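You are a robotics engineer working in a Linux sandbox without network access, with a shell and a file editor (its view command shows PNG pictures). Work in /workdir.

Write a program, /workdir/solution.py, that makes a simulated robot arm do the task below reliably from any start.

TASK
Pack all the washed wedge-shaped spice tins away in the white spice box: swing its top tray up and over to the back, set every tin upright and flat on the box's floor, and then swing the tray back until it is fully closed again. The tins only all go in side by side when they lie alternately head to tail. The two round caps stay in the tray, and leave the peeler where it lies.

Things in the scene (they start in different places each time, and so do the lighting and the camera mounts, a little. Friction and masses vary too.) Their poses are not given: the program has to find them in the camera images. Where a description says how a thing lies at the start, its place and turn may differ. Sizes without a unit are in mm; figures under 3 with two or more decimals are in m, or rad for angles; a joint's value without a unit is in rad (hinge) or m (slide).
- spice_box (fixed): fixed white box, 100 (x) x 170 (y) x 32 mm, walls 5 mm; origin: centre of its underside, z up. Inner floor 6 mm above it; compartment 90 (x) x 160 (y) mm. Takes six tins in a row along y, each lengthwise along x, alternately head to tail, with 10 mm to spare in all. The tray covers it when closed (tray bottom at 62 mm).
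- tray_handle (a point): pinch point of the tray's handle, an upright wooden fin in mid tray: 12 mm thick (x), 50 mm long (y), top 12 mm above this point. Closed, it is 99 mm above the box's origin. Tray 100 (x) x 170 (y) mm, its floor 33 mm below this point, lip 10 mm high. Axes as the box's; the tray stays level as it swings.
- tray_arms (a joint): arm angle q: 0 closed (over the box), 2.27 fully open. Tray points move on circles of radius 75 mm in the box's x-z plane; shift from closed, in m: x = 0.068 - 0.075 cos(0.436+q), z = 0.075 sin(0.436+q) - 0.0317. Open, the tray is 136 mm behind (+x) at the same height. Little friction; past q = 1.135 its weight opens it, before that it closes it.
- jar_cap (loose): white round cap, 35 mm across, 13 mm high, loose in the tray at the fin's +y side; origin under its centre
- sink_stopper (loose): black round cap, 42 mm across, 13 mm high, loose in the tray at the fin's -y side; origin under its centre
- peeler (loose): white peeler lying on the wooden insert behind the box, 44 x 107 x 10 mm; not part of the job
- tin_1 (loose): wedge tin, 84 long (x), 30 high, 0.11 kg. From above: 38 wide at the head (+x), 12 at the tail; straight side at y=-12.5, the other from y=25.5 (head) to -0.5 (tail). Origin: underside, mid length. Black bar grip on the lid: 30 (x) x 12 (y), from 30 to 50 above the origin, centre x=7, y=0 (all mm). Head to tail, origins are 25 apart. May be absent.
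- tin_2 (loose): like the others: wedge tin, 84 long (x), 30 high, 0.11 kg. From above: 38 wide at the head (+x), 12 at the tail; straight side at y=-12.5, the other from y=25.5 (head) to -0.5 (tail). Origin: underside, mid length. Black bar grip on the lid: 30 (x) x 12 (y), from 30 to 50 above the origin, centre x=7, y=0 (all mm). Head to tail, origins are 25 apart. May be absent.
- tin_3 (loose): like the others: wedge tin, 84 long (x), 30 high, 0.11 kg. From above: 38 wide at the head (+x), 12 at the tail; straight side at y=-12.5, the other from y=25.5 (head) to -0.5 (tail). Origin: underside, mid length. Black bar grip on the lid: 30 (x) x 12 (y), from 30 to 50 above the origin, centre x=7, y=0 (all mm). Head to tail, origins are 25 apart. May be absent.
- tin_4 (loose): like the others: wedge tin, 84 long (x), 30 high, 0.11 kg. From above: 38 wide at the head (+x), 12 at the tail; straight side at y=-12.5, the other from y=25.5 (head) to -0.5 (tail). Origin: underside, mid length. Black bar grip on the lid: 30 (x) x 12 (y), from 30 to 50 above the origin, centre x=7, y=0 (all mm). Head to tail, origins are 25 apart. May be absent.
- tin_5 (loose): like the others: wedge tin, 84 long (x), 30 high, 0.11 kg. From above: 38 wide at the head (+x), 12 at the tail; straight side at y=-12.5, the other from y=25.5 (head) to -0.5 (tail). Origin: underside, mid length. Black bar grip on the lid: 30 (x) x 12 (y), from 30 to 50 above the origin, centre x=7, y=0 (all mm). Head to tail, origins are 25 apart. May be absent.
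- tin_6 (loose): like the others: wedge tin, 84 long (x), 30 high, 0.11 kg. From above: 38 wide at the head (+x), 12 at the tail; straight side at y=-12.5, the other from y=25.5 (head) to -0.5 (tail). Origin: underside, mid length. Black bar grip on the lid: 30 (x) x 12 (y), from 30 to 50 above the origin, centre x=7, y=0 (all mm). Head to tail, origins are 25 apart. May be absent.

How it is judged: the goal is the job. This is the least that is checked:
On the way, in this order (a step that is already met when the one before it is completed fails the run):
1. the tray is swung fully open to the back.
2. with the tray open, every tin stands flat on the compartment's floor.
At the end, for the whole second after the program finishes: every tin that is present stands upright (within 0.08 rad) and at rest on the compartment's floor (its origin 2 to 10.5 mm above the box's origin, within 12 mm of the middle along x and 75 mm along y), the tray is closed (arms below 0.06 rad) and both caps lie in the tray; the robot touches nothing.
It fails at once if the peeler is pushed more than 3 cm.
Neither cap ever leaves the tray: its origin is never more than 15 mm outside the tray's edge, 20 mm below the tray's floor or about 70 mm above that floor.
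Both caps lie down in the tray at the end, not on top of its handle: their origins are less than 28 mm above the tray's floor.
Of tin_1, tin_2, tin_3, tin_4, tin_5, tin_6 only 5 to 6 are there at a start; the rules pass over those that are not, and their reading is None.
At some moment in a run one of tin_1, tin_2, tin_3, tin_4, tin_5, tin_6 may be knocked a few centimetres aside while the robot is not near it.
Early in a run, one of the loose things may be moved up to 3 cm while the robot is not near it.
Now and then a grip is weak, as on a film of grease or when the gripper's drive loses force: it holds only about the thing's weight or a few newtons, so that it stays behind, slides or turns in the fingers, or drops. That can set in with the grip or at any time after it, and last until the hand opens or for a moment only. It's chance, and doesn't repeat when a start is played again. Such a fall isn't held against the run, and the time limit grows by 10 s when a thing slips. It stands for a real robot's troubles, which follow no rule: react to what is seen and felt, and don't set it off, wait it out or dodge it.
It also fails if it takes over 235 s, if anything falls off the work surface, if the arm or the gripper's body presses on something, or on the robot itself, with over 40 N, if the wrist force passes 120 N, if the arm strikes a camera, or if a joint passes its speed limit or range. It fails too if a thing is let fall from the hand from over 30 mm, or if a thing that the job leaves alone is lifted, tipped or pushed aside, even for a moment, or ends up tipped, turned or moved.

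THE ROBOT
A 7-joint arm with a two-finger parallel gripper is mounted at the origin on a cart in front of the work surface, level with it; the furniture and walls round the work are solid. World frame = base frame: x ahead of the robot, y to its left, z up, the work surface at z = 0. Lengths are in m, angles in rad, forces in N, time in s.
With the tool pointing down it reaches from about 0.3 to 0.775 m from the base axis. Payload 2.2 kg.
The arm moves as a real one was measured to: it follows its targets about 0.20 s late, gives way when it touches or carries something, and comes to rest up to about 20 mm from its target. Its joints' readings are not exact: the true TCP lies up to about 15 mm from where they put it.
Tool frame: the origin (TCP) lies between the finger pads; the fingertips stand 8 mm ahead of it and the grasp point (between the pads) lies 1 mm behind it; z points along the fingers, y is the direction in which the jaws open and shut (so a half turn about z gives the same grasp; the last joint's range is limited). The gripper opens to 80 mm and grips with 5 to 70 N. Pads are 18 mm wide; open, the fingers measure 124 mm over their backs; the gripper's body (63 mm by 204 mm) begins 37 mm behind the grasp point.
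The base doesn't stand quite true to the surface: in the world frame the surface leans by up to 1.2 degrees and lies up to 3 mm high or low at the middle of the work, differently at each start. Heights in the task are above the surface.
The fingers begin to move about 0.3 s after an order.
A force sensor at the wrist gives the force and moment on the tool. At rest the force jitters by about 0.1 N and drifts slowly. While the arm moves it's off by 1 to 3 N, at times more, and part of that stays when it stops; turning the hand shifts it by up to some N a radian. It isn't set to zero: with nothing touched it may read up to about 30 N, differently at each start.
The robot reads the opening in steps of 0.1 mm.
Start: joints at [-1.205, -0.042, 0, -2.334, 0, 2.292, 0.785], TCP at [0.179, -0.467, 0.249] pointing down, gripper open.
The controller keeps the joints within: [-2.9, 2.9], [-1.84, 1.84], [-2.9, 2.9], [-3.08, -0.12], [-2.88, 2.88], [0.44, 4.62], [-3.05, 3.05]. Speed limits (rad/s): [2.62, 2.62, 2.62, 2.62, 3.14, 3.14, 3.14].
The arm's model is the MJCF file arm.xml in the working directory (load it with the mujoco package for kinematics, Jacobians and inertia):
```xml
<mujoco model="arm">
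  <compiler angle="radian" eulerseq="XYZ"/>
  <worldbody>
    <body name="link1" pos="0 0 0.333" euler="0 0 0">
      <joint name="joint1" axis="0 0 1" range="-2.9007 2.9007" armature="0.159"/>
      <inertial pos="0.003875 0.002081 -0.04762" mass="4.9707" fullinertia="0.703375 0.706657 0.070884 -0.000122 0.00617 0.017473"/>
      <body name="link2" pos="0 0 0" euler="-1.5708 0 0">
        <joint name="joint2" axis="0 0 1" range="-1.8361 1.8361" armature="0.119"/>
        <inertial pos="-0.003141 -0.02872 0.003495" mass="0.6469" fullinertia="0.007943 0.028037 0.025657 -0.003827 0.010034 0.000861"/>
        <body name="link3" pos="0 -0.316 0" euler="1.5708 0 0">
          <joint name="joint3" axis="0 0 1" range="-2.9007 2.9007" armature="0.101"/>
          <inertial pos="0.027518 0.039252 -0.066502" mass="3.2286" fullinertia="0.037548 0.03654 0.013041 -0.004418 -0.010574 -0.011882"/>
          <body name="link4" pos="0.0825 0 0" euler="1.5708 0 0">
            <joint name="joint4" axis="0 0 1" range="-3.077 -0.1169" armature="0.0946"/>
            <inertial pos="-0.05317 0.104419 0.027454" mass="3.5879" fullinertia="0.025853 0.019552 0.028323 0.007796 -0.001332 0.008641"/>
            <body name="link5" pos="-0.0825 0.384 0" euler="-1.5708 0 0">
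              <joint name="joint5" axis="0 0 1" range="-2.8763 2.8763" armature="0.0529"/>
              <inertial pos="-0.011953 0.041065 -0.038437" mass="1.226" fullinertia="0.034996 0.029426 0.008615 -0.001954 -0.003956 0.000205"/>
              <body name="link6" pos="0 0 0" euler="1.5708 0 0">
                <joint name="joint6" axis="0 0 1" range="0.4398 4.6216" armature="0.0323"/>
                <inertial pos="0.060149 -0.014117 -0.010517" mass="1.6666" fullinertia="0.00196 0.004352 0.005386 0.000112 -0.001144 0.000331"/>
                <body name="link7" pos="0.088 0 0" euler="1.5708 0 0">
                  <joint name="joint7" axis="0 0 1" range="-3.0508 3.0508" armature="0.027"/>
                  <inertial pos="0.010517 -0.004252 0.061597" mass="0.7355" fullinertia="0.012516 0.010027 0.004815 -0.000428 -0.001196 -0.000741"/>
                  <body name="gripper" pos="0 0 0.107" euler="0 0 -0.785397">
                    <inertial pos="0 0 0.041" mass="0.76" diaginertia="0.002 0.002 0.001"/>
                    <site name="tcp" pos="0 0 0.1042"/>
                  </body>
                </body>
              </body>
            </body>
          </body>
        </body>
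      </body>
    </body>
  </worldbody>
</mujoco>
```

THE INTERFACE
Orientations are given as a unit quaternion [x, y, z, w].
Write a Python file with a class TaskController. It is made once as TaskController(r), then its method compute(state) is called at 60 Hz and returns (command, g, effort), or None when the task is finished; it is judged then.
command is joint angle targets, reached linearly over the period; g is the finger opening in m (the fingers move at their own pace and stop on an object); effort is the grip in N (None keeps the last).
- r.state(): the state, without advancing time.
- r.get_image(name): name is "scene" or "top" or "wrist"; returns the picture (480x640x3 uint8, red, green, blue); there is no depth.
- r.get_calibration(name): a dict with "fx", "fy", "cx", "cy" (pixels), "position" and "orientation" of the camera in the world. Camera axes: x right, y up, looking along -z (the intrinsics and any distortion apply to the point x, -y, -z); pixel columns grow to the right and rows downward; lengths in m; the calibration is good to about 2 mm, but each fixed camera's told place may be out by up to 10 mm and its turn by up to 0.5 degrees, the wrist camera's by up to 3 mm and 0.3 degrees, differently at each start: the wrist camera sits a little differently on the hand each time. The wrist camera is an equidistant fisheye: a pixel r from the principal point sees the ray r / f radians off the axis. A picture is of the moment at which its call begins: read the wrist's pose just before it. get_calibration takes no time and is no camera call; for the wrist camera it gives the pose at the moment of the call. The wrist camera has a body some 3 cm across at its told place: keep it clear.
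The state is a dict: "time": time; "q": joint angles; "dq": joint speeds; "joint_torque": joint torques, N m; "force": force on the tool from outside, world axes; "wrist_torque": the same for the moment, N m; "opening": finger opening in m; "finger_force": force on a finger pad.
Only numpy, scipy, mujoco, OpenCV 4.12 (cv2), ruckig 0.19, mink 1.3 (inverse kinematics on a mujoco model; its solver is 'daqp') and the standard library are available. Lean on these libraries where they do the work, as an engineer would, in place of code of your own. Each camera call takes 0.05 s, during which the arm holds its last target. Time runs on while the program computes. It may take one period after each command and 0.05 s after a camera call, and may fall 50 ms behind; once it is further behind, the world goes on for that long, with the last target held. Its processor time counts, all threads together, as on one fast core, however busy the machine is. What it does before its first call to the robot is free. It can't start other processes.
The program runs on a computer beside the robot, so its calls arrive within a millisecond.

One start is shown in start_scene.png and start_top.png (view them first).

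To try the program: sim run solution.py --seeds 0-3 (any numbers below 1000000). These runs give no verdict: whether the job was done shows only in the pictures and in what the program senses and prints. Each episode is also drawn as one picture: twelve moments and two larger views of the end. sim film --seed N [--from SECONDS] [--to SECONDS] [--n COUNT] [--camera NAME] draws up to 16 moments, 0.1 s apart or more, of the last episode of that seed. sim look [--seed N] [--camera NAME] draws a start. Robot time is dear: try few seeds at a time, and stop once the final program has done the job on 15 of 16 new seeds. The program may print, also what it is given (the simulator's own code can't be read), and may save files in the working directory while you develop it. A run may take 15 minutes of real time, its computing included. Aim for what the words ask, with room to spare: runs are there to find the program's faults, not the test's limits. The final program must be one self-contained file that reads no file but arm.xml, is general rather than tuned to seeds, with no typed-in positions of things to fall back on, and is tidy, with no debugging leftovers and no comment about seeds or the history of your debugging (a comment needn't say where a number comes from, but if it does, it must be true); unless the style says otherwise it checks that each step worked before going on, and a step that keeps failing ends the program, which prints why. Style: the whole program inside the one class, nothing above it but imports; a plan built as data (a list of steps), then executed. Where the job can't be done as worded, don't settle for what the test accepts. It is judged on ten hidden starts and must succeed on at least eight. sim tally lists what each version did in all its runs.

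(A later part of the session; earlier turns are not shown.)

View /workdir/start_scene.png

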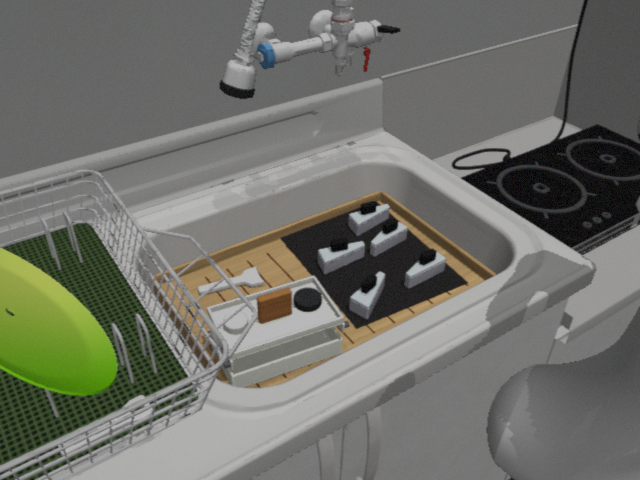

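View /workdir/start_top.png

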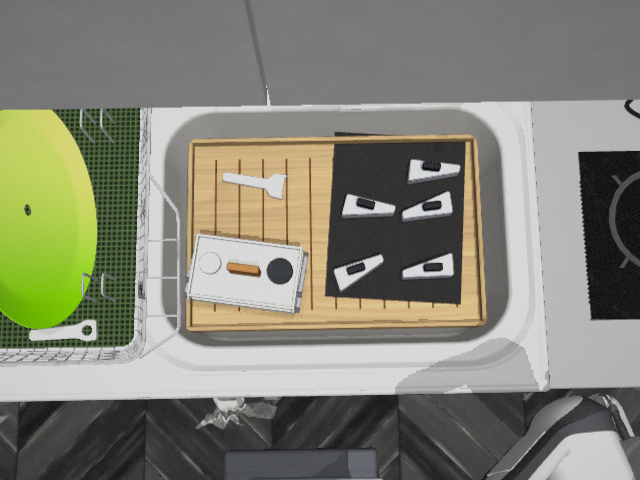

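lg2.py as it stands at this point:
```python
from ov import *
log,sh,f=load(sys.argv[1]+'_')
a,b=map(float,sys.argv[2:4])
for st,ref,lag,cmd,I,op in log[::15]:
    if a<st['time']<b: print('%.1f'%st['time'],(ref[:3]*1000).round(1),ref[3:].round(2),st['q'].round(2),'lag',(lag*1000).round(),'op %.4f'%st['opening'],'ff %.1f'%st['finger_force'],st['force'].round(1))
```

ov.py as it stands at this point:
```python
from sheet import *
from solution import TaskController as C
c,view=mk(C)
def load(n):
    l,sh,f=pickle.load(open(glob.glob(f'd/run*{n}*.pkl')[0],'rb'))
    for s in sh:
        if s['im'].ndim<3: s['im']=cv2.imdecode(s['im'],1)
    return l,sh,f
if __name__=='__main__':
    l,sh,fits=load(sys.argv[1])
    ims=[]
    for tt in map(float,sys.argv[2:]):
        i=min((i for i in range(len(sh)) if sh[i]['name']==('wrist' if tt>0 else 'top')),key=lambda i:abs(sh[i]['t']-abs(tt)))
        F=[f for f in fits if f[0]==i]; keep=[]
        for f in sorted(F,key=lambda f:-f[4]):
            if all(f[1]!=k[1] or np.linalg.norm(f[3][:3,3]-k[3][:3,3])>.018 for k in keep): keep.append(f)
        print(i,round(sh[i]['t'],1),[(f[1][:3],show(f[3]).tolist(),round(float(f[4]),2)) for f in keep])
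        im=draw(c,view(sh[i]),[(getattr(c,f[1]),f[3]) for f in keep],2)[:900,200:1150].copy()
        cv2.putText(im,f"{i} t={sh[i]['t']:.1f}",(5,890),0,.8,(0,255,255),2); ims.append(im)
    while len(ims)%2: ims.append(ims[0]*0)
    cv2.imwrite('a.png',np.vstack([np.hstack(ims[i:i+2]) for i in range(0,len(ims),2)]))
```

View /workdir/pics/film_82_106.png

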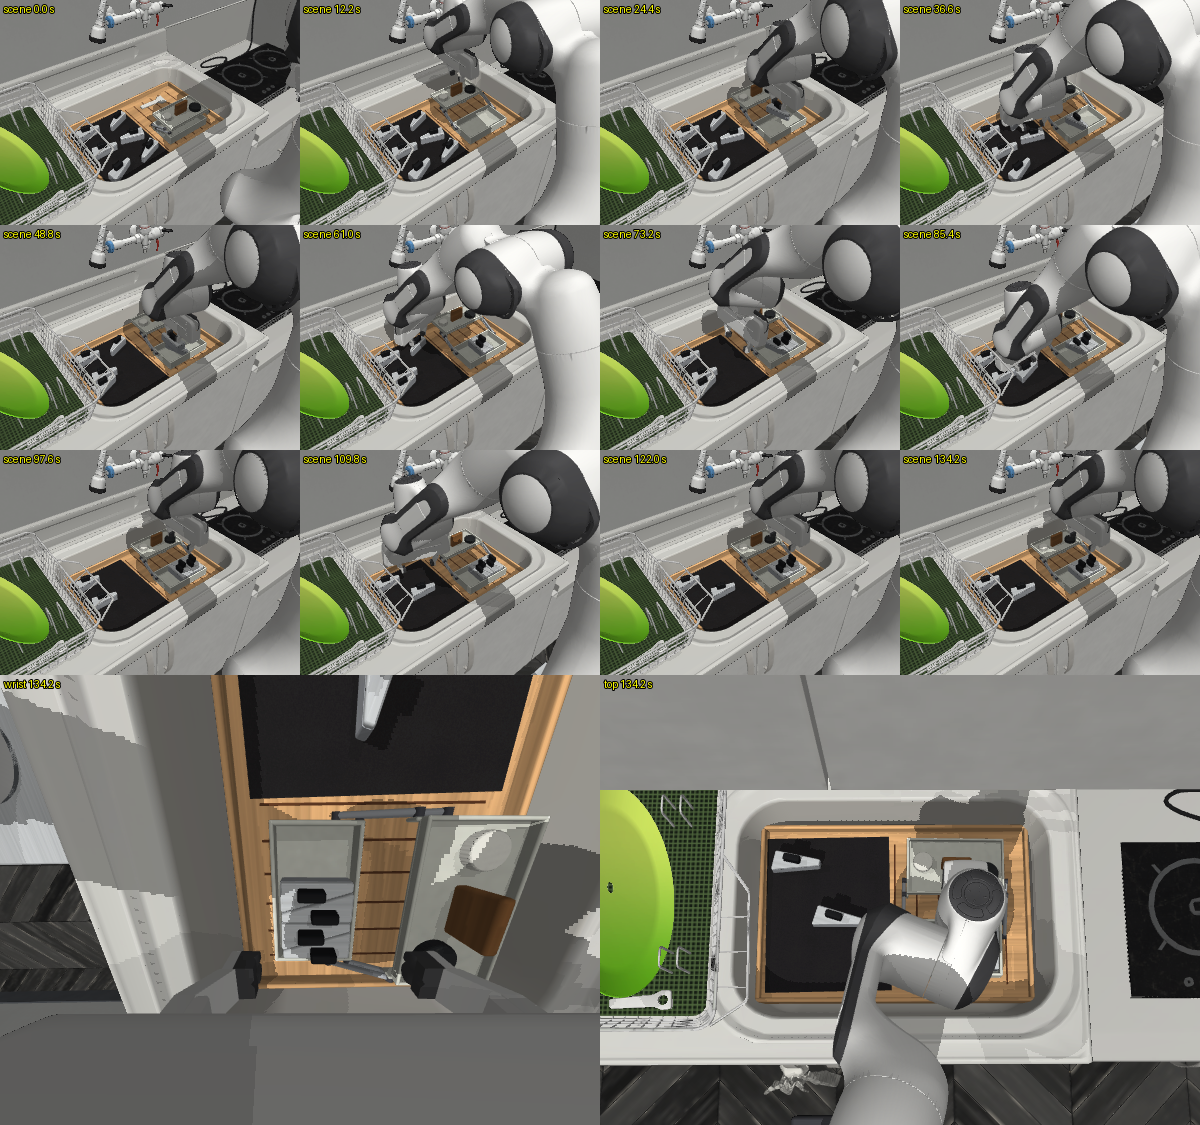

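```bash
cd /workdir; cat solution.py wrap.py > w.py; sim run w.py --seeds 106 > o.txt; cut -c1-170 o.txt; sim film --seed 106 --from 90 --to 112 --n 12 --camera wrist
```

```text
seed 106: ran (143.64 s, 11.14 s of it while the program computed)
  peaks (forces smoothed over 0.04 s; joint_speed as a share of its limit): {'wrist_N': 6.58, 'joint_speed': 0.62}
  printed:
    14.7 row [] out 6 mis None box [490.8, -200.7, 87.2, 179.8, 1.3, 0.9]
      20.3 held [-0.5, 7.1, -46.5, -90.0, 0.0, -0.2] clear 24.3 h 0.0460 w 0.030 q3 -0.00 q7 0.41 at [ 0.46 -0.04  0.13  0.33 -0.02 -0.02] out 5
    28.5 row [[-1.0, -7.6, 5.6, -0.7]] out 5 mis None box [490.8, -200.6, 87.3, 179.8, 1.2, 0.8]
      34.1 held [0.2, -8.1, -46.0, 90.2, 0.1, 0.2] clear 20.3 h 0.0460 w 0.030 q3 0.00 q7 -2.08 at [ 0.54 -0.03  0.13  2.83 -0.01 -0.02] out 4
    44.5 row [[-3.2, 17.5, 6.0, -0.8], [-1.9, -6.9, 5.9, 0.1]] out 4 mis None box [490.6, -200.8, 87.2, 179.8, 1.2, 0.8]
      50.2 held [-0.4, 6.7, -46.4, -90.3, -0.0, -0.1] clear 7.3 h 0.0460 w 0.030 q3 0.00 q7 0.36 at [ 0.65 -0.04  0.14  0.39 -0.01 -0.02] out 3
    60.7 row [[-3.5, 41.3, 6.1, 1.8], [-2.1, 17.5, 5.9, 2.0], [-2.2, -7.8, 5.9, -0.0]] out 3 mis None box [490.6, -200.8, 87.2, 179.8, 1.2, 0.8]
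      66.5 held [-25.3, -0.5, -39.2, -0.2, 25.8, -0.1] clear 5.3 h 0.0460 w 0.012 q3 0.00 q7 -1.34 at [0.51 0.11 0.14 1.65 0.43 0.01] out 2
    79.5 row [[-3.4, 40.8, 6.2, 1.0], [-2.1, 17.0, 5.9, 1.4], [-2.5, -7.9, 6.0, -0.1]] out 3 mis None box [490.6, -200.7, 87.0, 179.8, 1.2, 0.8]
    79.5 s, fill place 4: the hand met something above the tin
      86.8 held [17.9, 5.3, -47.3, 179.9, 14.3, -8.1] clear 6.1 h 0.0505 w 0.012 q3 0.00 q7 2.18 at [ 0.51  0.1   0.14 -1.52  0.23  0.13] out 2
      95.8 held [-0.3, -7.7, -46.0, 90.1, 0.0, 0.2] clear 16.9 h 0.0460 w 0.030 q3 0.00 q7 0.77 at [ 0.5   0.02  0.13  0.07 -0.01 -0.02] out 2
    106.5 row [[-3.6, 67.8, 6.0, -1.0], [-2.4, 43.8, 6.0, -0.5], [-3.4, 17.6, 5.9, -1.1], [-1.1, -7.4, 5.8, -0.0]] out 2 mis None box [490.7, -200.7, 86.9, 179.8, 1.2, 0.
      112.2 held [-25.5, -0.4, -39.0, -0.2, 25.8, -0.0] clear 12.0 h 0.0460 w 0.012 q3 -0.00 q7 -1.12 at [ 0.55  0.09  0.14  1.29  0.42 -0.15] out 1
    120.7 row [[-3.5, 67.8, 6.0, -1.0], [-2.4, 43.9, 6.1, -0.5], [-3.3, 17.6, 6.0, -1.0], [-1.1, -7.4, 5.7, -0.1]] out 2 mis None box [490.6, -200.7, 86.8, 179.8, 1.2, 0.
    120.7 s, fill place 5: the tin is not where it was seen
    126.0 row [[-3.6, 67.8, 6.0, -1.0], [-2.3, 43.8, 6.0, -0.3], [-3.3, 17.6, 6.0, -1.0], [-1.2, -7.4, 5.7, 0.1]] out 2 mis None box [490.6, -200.7, 86.9, 179.8, 1.2, 0.8
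    126.0 s, fill place 5: the tin is not where it was seen
    131.2 row [[-3.5, 67.9, 6.0, -1.1], [-2.3, 43.8, 6.1, -0.4], [-3.3, 17.6, 6.0, -1.0], [-1.1, -7.4, 5.7, -0.0]] out 2 mis None box [490.6, -200.6, 86.8, 179.8, 1.2, 0.
    131.2 s, fill place 5: the tin is not where it was seen
    136.5 row [[-3.6, 67.8, 6.0, -1.1], [-2.3, 43.9, 6.0, -0.5], [-3.3, 17.6, 6.0, -1.1], [-1.2, -7.4, 5.7, -0.0]] out 2 mis None box [490.6, -200.7, 86.8, 179.8, 1.2, 0.
    136.5 s, fill place 5: the tin is not where it was seen
    141.8 row [[-3.5, 67.8, 6.0, -1.0], [-2.1, 42.7, 5.8, 1.4], [-3.3, 17.7, 6.0, -1.1], [-1.1, -7.4, 5.7, -0.2]] out 2 mis None box [490.6, -200.7, 86.8, 179.8, 1.2, 0.8
    141.8 s, fill place 5: the tin is not where it was seen
    Stopped: could not fill place 5 in 5 attempts: the tin is not where it was seen
    saved d/run071_18129.pkl
seed 106 drawn, picture: /workdir/pics/film_83_106.png
1 run
picture: /workdir/pics/part_5_106.png
```

```bash
cd /workdir; python lg2.py 071 66 77 | cut -c1-200; python ov.py 071 117.5 123.5 73 74.5
```

View /workdir/a.png

```text
66.2 [510.1 108.4 135.2] [1.65 0.43 0.01] [ 0.13  0.25  0.   -2.31  0.73  2.46 -1.34] lag [-0.  0. -0.  0.  0.  0.] op 0.0179 ff 0.0 [ 1.1 -5.9  1.4]
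66.7 [510.1 108.4 135.3] [1.65 0.43 0.01] [ 0.13  0.25  0.   -2.31  0.73  2.46 -1.34] lag [-0.  0. -0.  0.  0.  0.] op 0.0119 ff 4.9 [ 0.7 -6.   1.7]
66.9 [510.2 108.2 140.1] [1.65 0.43 0.01] [ 0.13  0.24  0.   -2.31  0.73  2.46 -1.34] lag [-1.  0.  1.  0.  3.  0.] op 0.0119 ff 4.8 [ 0.9 -6.   1. ]
67.2 [511.9  91.2 140.5] [1.65 0.43 0.01] [ 0.11  0.24  0.   -2.31  0.72  2.45 -1.33] lag [-0. -1.  1. -0.  0.  2.] op 0.0119 ff 4.8 [ 0.8 -4.8  1.4]
67.4 [513.5  61.2 140.9] [1.65 0.43 0.01] [ 0.05  0.24  0.   -2.3   0.69  2.42 -1.37] lag [-1. -0.  0.  1.  2.  1.] op 0.0053 ff 0.0 [ 1.7 -5.5  1.6]
67.7 [515.2  31.2 141.2] [1.65 0.43 0.01] [-0.01  0.24  0.   -2.29  0.67  2.4  -1.4 ] lag [-0. -0. -1. -0.  1.  1.] op 0.0005 ff 0.0 [ 0.9 -6.2  1.6]
67.9 [516.8  15.1 141.6] [1.65 0.43 0.01] [-0.06  0.24  0.   -2.28  0.64  2.37 -1.43] lag [-0. -0. -0.  2.  2. -0.] op 0.0005 ff 0.0 [ 1.4 -6.9  1.2]
68.2 [516.9  15.  141.4] [1.65 0.43 0.01] [-0.07  0.25  0.   -2.28  0.64  2.37 -1.43] lag [-0.  0. -0.  0.  1.  0.] op 0.0005 ff 0.0 [ 1.  -5.6  1.3]
68.4 [516.9  15.  136.7] [1.65 0.43 0.01] [-0.07  0.25  0.   -2.28  0.64  2.37 -1.44] lag [ 1. -0.  0. -1. -4. -2.] op 0.0005 ff 0.0 [ 1.1 -5.6  1.5]
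68.7 [516.9  15.  133.6] [1.65 0.43 0.01] [-0.07  0.26  0.   -2.28  0.65  2.38 -1.45] lag [ 1.  0. -0. -1. -2. -1.] op 0.0005 ff 0.0 [ 1.  -6.1  1.2]
68.9 [516.9  15.  133.6] [1.65 0.43 0.01] [-0.07  0.26  0.   -2.28  0.65  2.38 -1.45] lag [ 1.  0. -0. -1. -2. -0.] op 0.0005 ff 0.0 [ 1.  -5.7  1.6]
69.2 [516.9  15.  133.6] [1.65 0.43 0.01] [-0.07  0.26  0.   -2.28  0.65  2.38 -1.45] lag [ 0.  0. -0. -0. -1. -0.] op 0.0038 ff 0.0 [ 1.2 -5.9  1.7]
69.4 [516.9  15.  133.6] [1.65 0.43 0.01] [-0.07  0.26  0.   -2.28  0.65  2.38 -1.45] lag [ 0.  0. -0. -0. -1. -0.] op 0.0272 ff 0.0 [ 1.1 -5.9  1.5]
69.7 [517.1  10.3 143.8] [1.65 0.43 0.01] [-0.07  0.26  0.   -2.27  0.65  2.38 -1.45] lag [-1. -0.  0.  1.  4.  0.] op 0.0300 ff 0.0 [ 1.  -5.4  0.7]
69.9 [517.7  -9.3 185.9] [1.65 0.43 0.01] [-0.11  0.2   0.   -2.26  0.6   2.31 -1.42] lag [-2.  0.  0.  1.  4. -1.] op 0.0300 ff 0.0 [ 0.7 -5.5  1.2]
70.2 [518.  -22.4 215.5] [1.65 0.43 0.01] [-0.15  0.13  0.   -2.24  0.54  2.21 -1.38] lag [-1. -1.  0.  1.  3. -1.] op 0.0300 ff 0.0 [ 1.3 -6.3  2.6]
70.4 [517.6 -16.7 217. ] [1.5  0.37 0.01] [-0.15  0.11  0.   -2.24  0.51  2.21 -1.28] lag [-0. -1. -0. -0. -2.  0.] op 0.0311 ff 0.0 [ 0.9 -5.9  1.6]
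70.7 [517.2 -10.  216.8] [1.19 0.29 0.  ] [-0.11  0.09  0.   -2.27  0.43  2.26 -0.93] lag [ 0.  0.  0. -3. -2.  3.] op 0.0540 ff 0.0 [ 1.1 -6.2  1.7]
70.9 [516.9  -3.3 216.5] [ 0.86  0.21 -0.  ] [-0.07  0.07  0.   -2.29  0.33  2.31 -0.51] lag [ 0. -0.  0. -2. -2.  2.] op 0.0599 ff 0.0 [ 0.6 -6.1  2.4]
71.2 [516.5   3.4 216.2] [ 0.54  0.13 -0.01] [-0.04  0.06  0.   -2.3   0.23  2.35 -0.08] lag [ 0.  0.  0. -2. -3.  1.] op 0.0599 ff 0.0 [ 0.  -5.2  2. ]
71.4 [516.1  10.1 216. ] [ 0.22  0.05 -0.01] [-0.    0.05  0.   -2.32  0.12  2.38  0.36] lag [ 0. -0.  0. -2. -3.  1.] op 0.0599 ff 0.0 [-0.3 -4.4  2.4]
71.7 [515.8  16.6 215.7] [ 0.07 -0.01 -0.02] [ 0.03  0.05  0.   -2.32  0.    2.39  0.7 ] lag [ 0. -0.  0. -1. -2. -3.] op 0.0599 ff 0.0 [-0.  -4.   2.3]
71.9 [515.6  17.3 215.6] [ 0.07 -0.01 -0.02] [ 0.04  0.05  0.   -2.33 -0.02  2.39  0.77] lag [ 0.  0.  0. -1. -2. -1.] op 0.0599 ff 0.0 [-0.1 -4.   2.2]
72.3 [516.5  18.7 215.4] [ 0.12  0.   -0.03] [ 0.04  0.05  0.   -2.33 -0.02  2.4   0.76] lag [ 0.  0.  0.  1. -1. -0.] op 0.0599 ff 0.0 [-0.  -4.2  2.3]
72.6 [521.1  26.  214.3] [ 0.38  0.1  -0.05] [ 0.03  0.05  0.   -2.33  0.08  2.42  0.5 ] lag [ 1.  0. -0.  0. -1. -3.] op 0.0475 ff 0.0 [-0.5 -4.4  2.4]
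72.8 [526.8  35.1 212.8] [ 0.71  0.21 -0.09] [ 0.03  0.06  0.   -2.34  0.26  2.45  0.04] lag [ 1. -1. -1.  1. -2. -3.] op 0.0323 ff 0.0 [-0.7 -5.2  2.3]
73.1 [532.4  44.1 211.4] [ 1.03  0.33 -0.12] [ 0.02  0.07  0.   -2.34  0.46  2.47 -0.45] lag [ 1.  0.  0.  2. -2. -2.] op 0.0320 ff 0.0 [-0.3 -5.2  1.9]
73.3 [536.4  50.4 210.4] [ 1.26  0.41 -0.15] [ 0.02  0.09  0.   -2.32  0.63  2.47 -0.88] lag [-0.  1. -0.  4.  3.  2.] op 0.0320 ff 0.0 [ 0.3 -6.   2.5]
73.6 [536.9  51.2 210.2] [ 1.29  0.42 -0.15] [ 0.02  0.1   0.   -2.32  0.69  2.46 -1.01] lag [0. 1. 1. 3. 1. 2.] op 0.0320 ff 0.0 [ 1.  -5.8  1.3]
73.8 [539.4  58.3 194.4] [ 1.29  0.42 -0.15] [ 0.02  0.11  0.   -2.32  0.7   2.47 -1.02] lag [ 1.  0.  0. -1. -3. -0.] op 0.0320 ff 0.0 [ 0.  -5.9  2.4]
74.1 [544.1  71.5 164.9] [ 1.29  0.42 -0.15] [ 0.06  0.18  0.   -2.31  0.76  2.53 -1.06] lag [ 1. -0.  1. -0. -3. -0.] op 0.0320 ff 0.0 [ 0.9 -5.1  0.8]
74.3 [544.8  73.4 160.6] [ 1.29  0.42 -0.15] [ 0.08  0.22  0.   -2.3   0.79  2.56 -1.08] lag [ 1.  1. -0.  0.  0.  1.] op 0.0320 ff 0.0 [ 0.6 -5.8  1.6]
74.6 [544.8  73.5 160.4] [ 1.29  0.42 -0.15] [ 0.08  0.22  0.   -2.29  0.79  2.56 -1.08] lag [-0.  0. -0.  0.  0.  0.] op 0.0320 ff 0.0 [ 0.7 -5.8  1.6]
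74.9 [547.   80.2 149. ] [ 1.29  0.42 -0.15] [ 0.09  0.24  0.   -2.29  0.8   2.57 -1.09] lag [ 0. -0.  0. -0. -1.  0.] op 0.0320 ff 0.0 [ 0.5 -5.8  1.6]
75.1 [546.1  79.1 151.7] [ 1.29  0.42 -0.15] [ 0.1   0.26  0.   -2.28  0.82  2.58 -1.1 ] lag [-2. -0.  1.  1.  4.  1.] op 0.0320 ff 0.0 [ 0.3 -5.4  1. ]
75.4 [541.1  64.9 183.6] [ 1.29  0.42 -0.15] [ 0.07  0.21  0.   -2.29  0.77  2.55 -1.07] lag [-3.  1. -1.  2.  7.  1.] op 0.0320 ff 0.0 [ 1.  -5.6  0.6]
75.6 [536.2  51.  214.6] [ 1.29  0.42 -0.15] [ 0.03  0.11  0.   -2.31  0.7   2.47 -1.02] lag [-2. -0. -0.  1.  4.  0.] op 0.0320 ff 0.0 [ 0.1 -6.2  2.3]
75.9 [535.8  49.8 217.2] [ 1.29  0.42 -0.15] [ 0.01  0.08  0.   -2.32  0.68  2.44 -1.  ] lag [-0. -0.  1.  0.  1. -0.] op 0.0320 ff 0.0 [ 0.9 -5.9  1.5]
76.1 [535.8  49.8 217.2] [ 1.29  0.42 -0.15] [ 0.01  0.08  0.   -2.32  0.68  2.44 -1.  ] lag [-0. -0.  0. -0.  1. -0.] op 0.0324 ff 0.0 [ 0.7 -5.8  1.5]
76.4 [535.8  49.8 217.2] [ 1.29  0.42 -0.15] [ 0.01  0.08  0.   -2.32  0.68  2.44 -1.  ] lag [-0. -0.  0. -0.  0. -0.] op 0.0544 ff 0.0 [ 0.7 -5.8  1.4]
76.9 [535.   45.7 217.7] [ 1.29  0.41 -0.14] [ 0.01  0.08  0.   -2.32  0.67  2.44 -1.  ] lag [-0. -0.  0.  0.  1. -0.] op 0.0800 ff 0.0 [ 0.9 -5.4  1.1]
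52 117.3 [('tin', [548.2, 7.1, 88.7, 73.2, -0.3, -1.4], 0.79), ('tin', [530.4, -0.3, 119.1, 88.2, 10.2, 85.7], 0.38), ('tin', [564.5, 5.8, 104.4, -106.4, 4.3, 89.0], 0.3), ('tin', [572.2, 10.2, 85.3, 80.2, -14.2, -93.7], 0.3), ('tin', [567.9, 27.5, 130.8, 12.7, -20.2, -3.5], 0.26), ('tin', [601.9, 42.1, 86.7, 14.6, 0.3, 0.0], 0.22), ('tin', [567.6, -60.5, 88.5, 164.2, 0.0, -0.1], 0.22), ('tin', [574.3, 45.2, 119.4, -172.4, 1.7, -22.8], 0.21), ('tin', [562.8, -11.2, 111.9, 104.1, 3.3, -5.7], 0.21), ('tin', [572.1, -36.6, 80.9, 139.4, 0.2, 0.0], 0.2), ('tin', [538.2, 19.0, 124.5, -119.8, -14.3, -89.3], 0.2), ('tin', [589.2, -44.5, 85.2, 131.0, 0.2, 0.0], 0.16), ('tin', [577.2, 32.1, 87.0, 50.7, -0.1, 0.3], 0.11), ('tin', [555.0, -8.4, 130.9, -95.0, -13.4, -5.9], 0.1), ('tin', [606.7, 62.0, 85.1, -147.9, -0.0, 0.1], 0.08)]
57 123.9 [('tin', [548.2, 7.2, 88.3, 73.3, -0.7, -1.3], 0.79), ('tin', [610.5, 43.3, 81.9, -173.7, -0.2, 0.1], 0.18), ('tin', [562.8, 23.9, 85.3, 31.1, -0.1, -0.4], 0.15), ('tin', [560.8, -73.2, 85.9, 124.6, 0.1, 0.1], 0.14), ('tin', [600.3, 65.2, 84.2, 12.5, 0.1, 0.0], 0.1)]
33 71.9 [('tin', [548.5, 78.6, 87.5, 73.4, -0.3, -1.9], 0.9), ('tin', [472.3, 98.0, 78.0, 3.7, 0.9, -0.2], 0.35), ('tin', [535.8, 88.8, 76.3, 48.3, -0.0, 0.1], 0.34), ('tin', [606.6, 118.2, 83.9, -177.7, 0.0, -0.8], 0.27), ('tin', [496.0, 95.5, 78.8, -96.4, 0.1, 0.5], 0.25), ('tin', [455.1, 108.0, 84.8, 2.8, 0.1, -0.3], 0.25), ('tin', [487.0, 68.3, 83.5, 152.8, 0.1, -0.1], 0.24)]
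34 74.5 [('tin', [548.4, 80.3, 90.2, 73.5, 0.5, -1.4], 0.86)]
```

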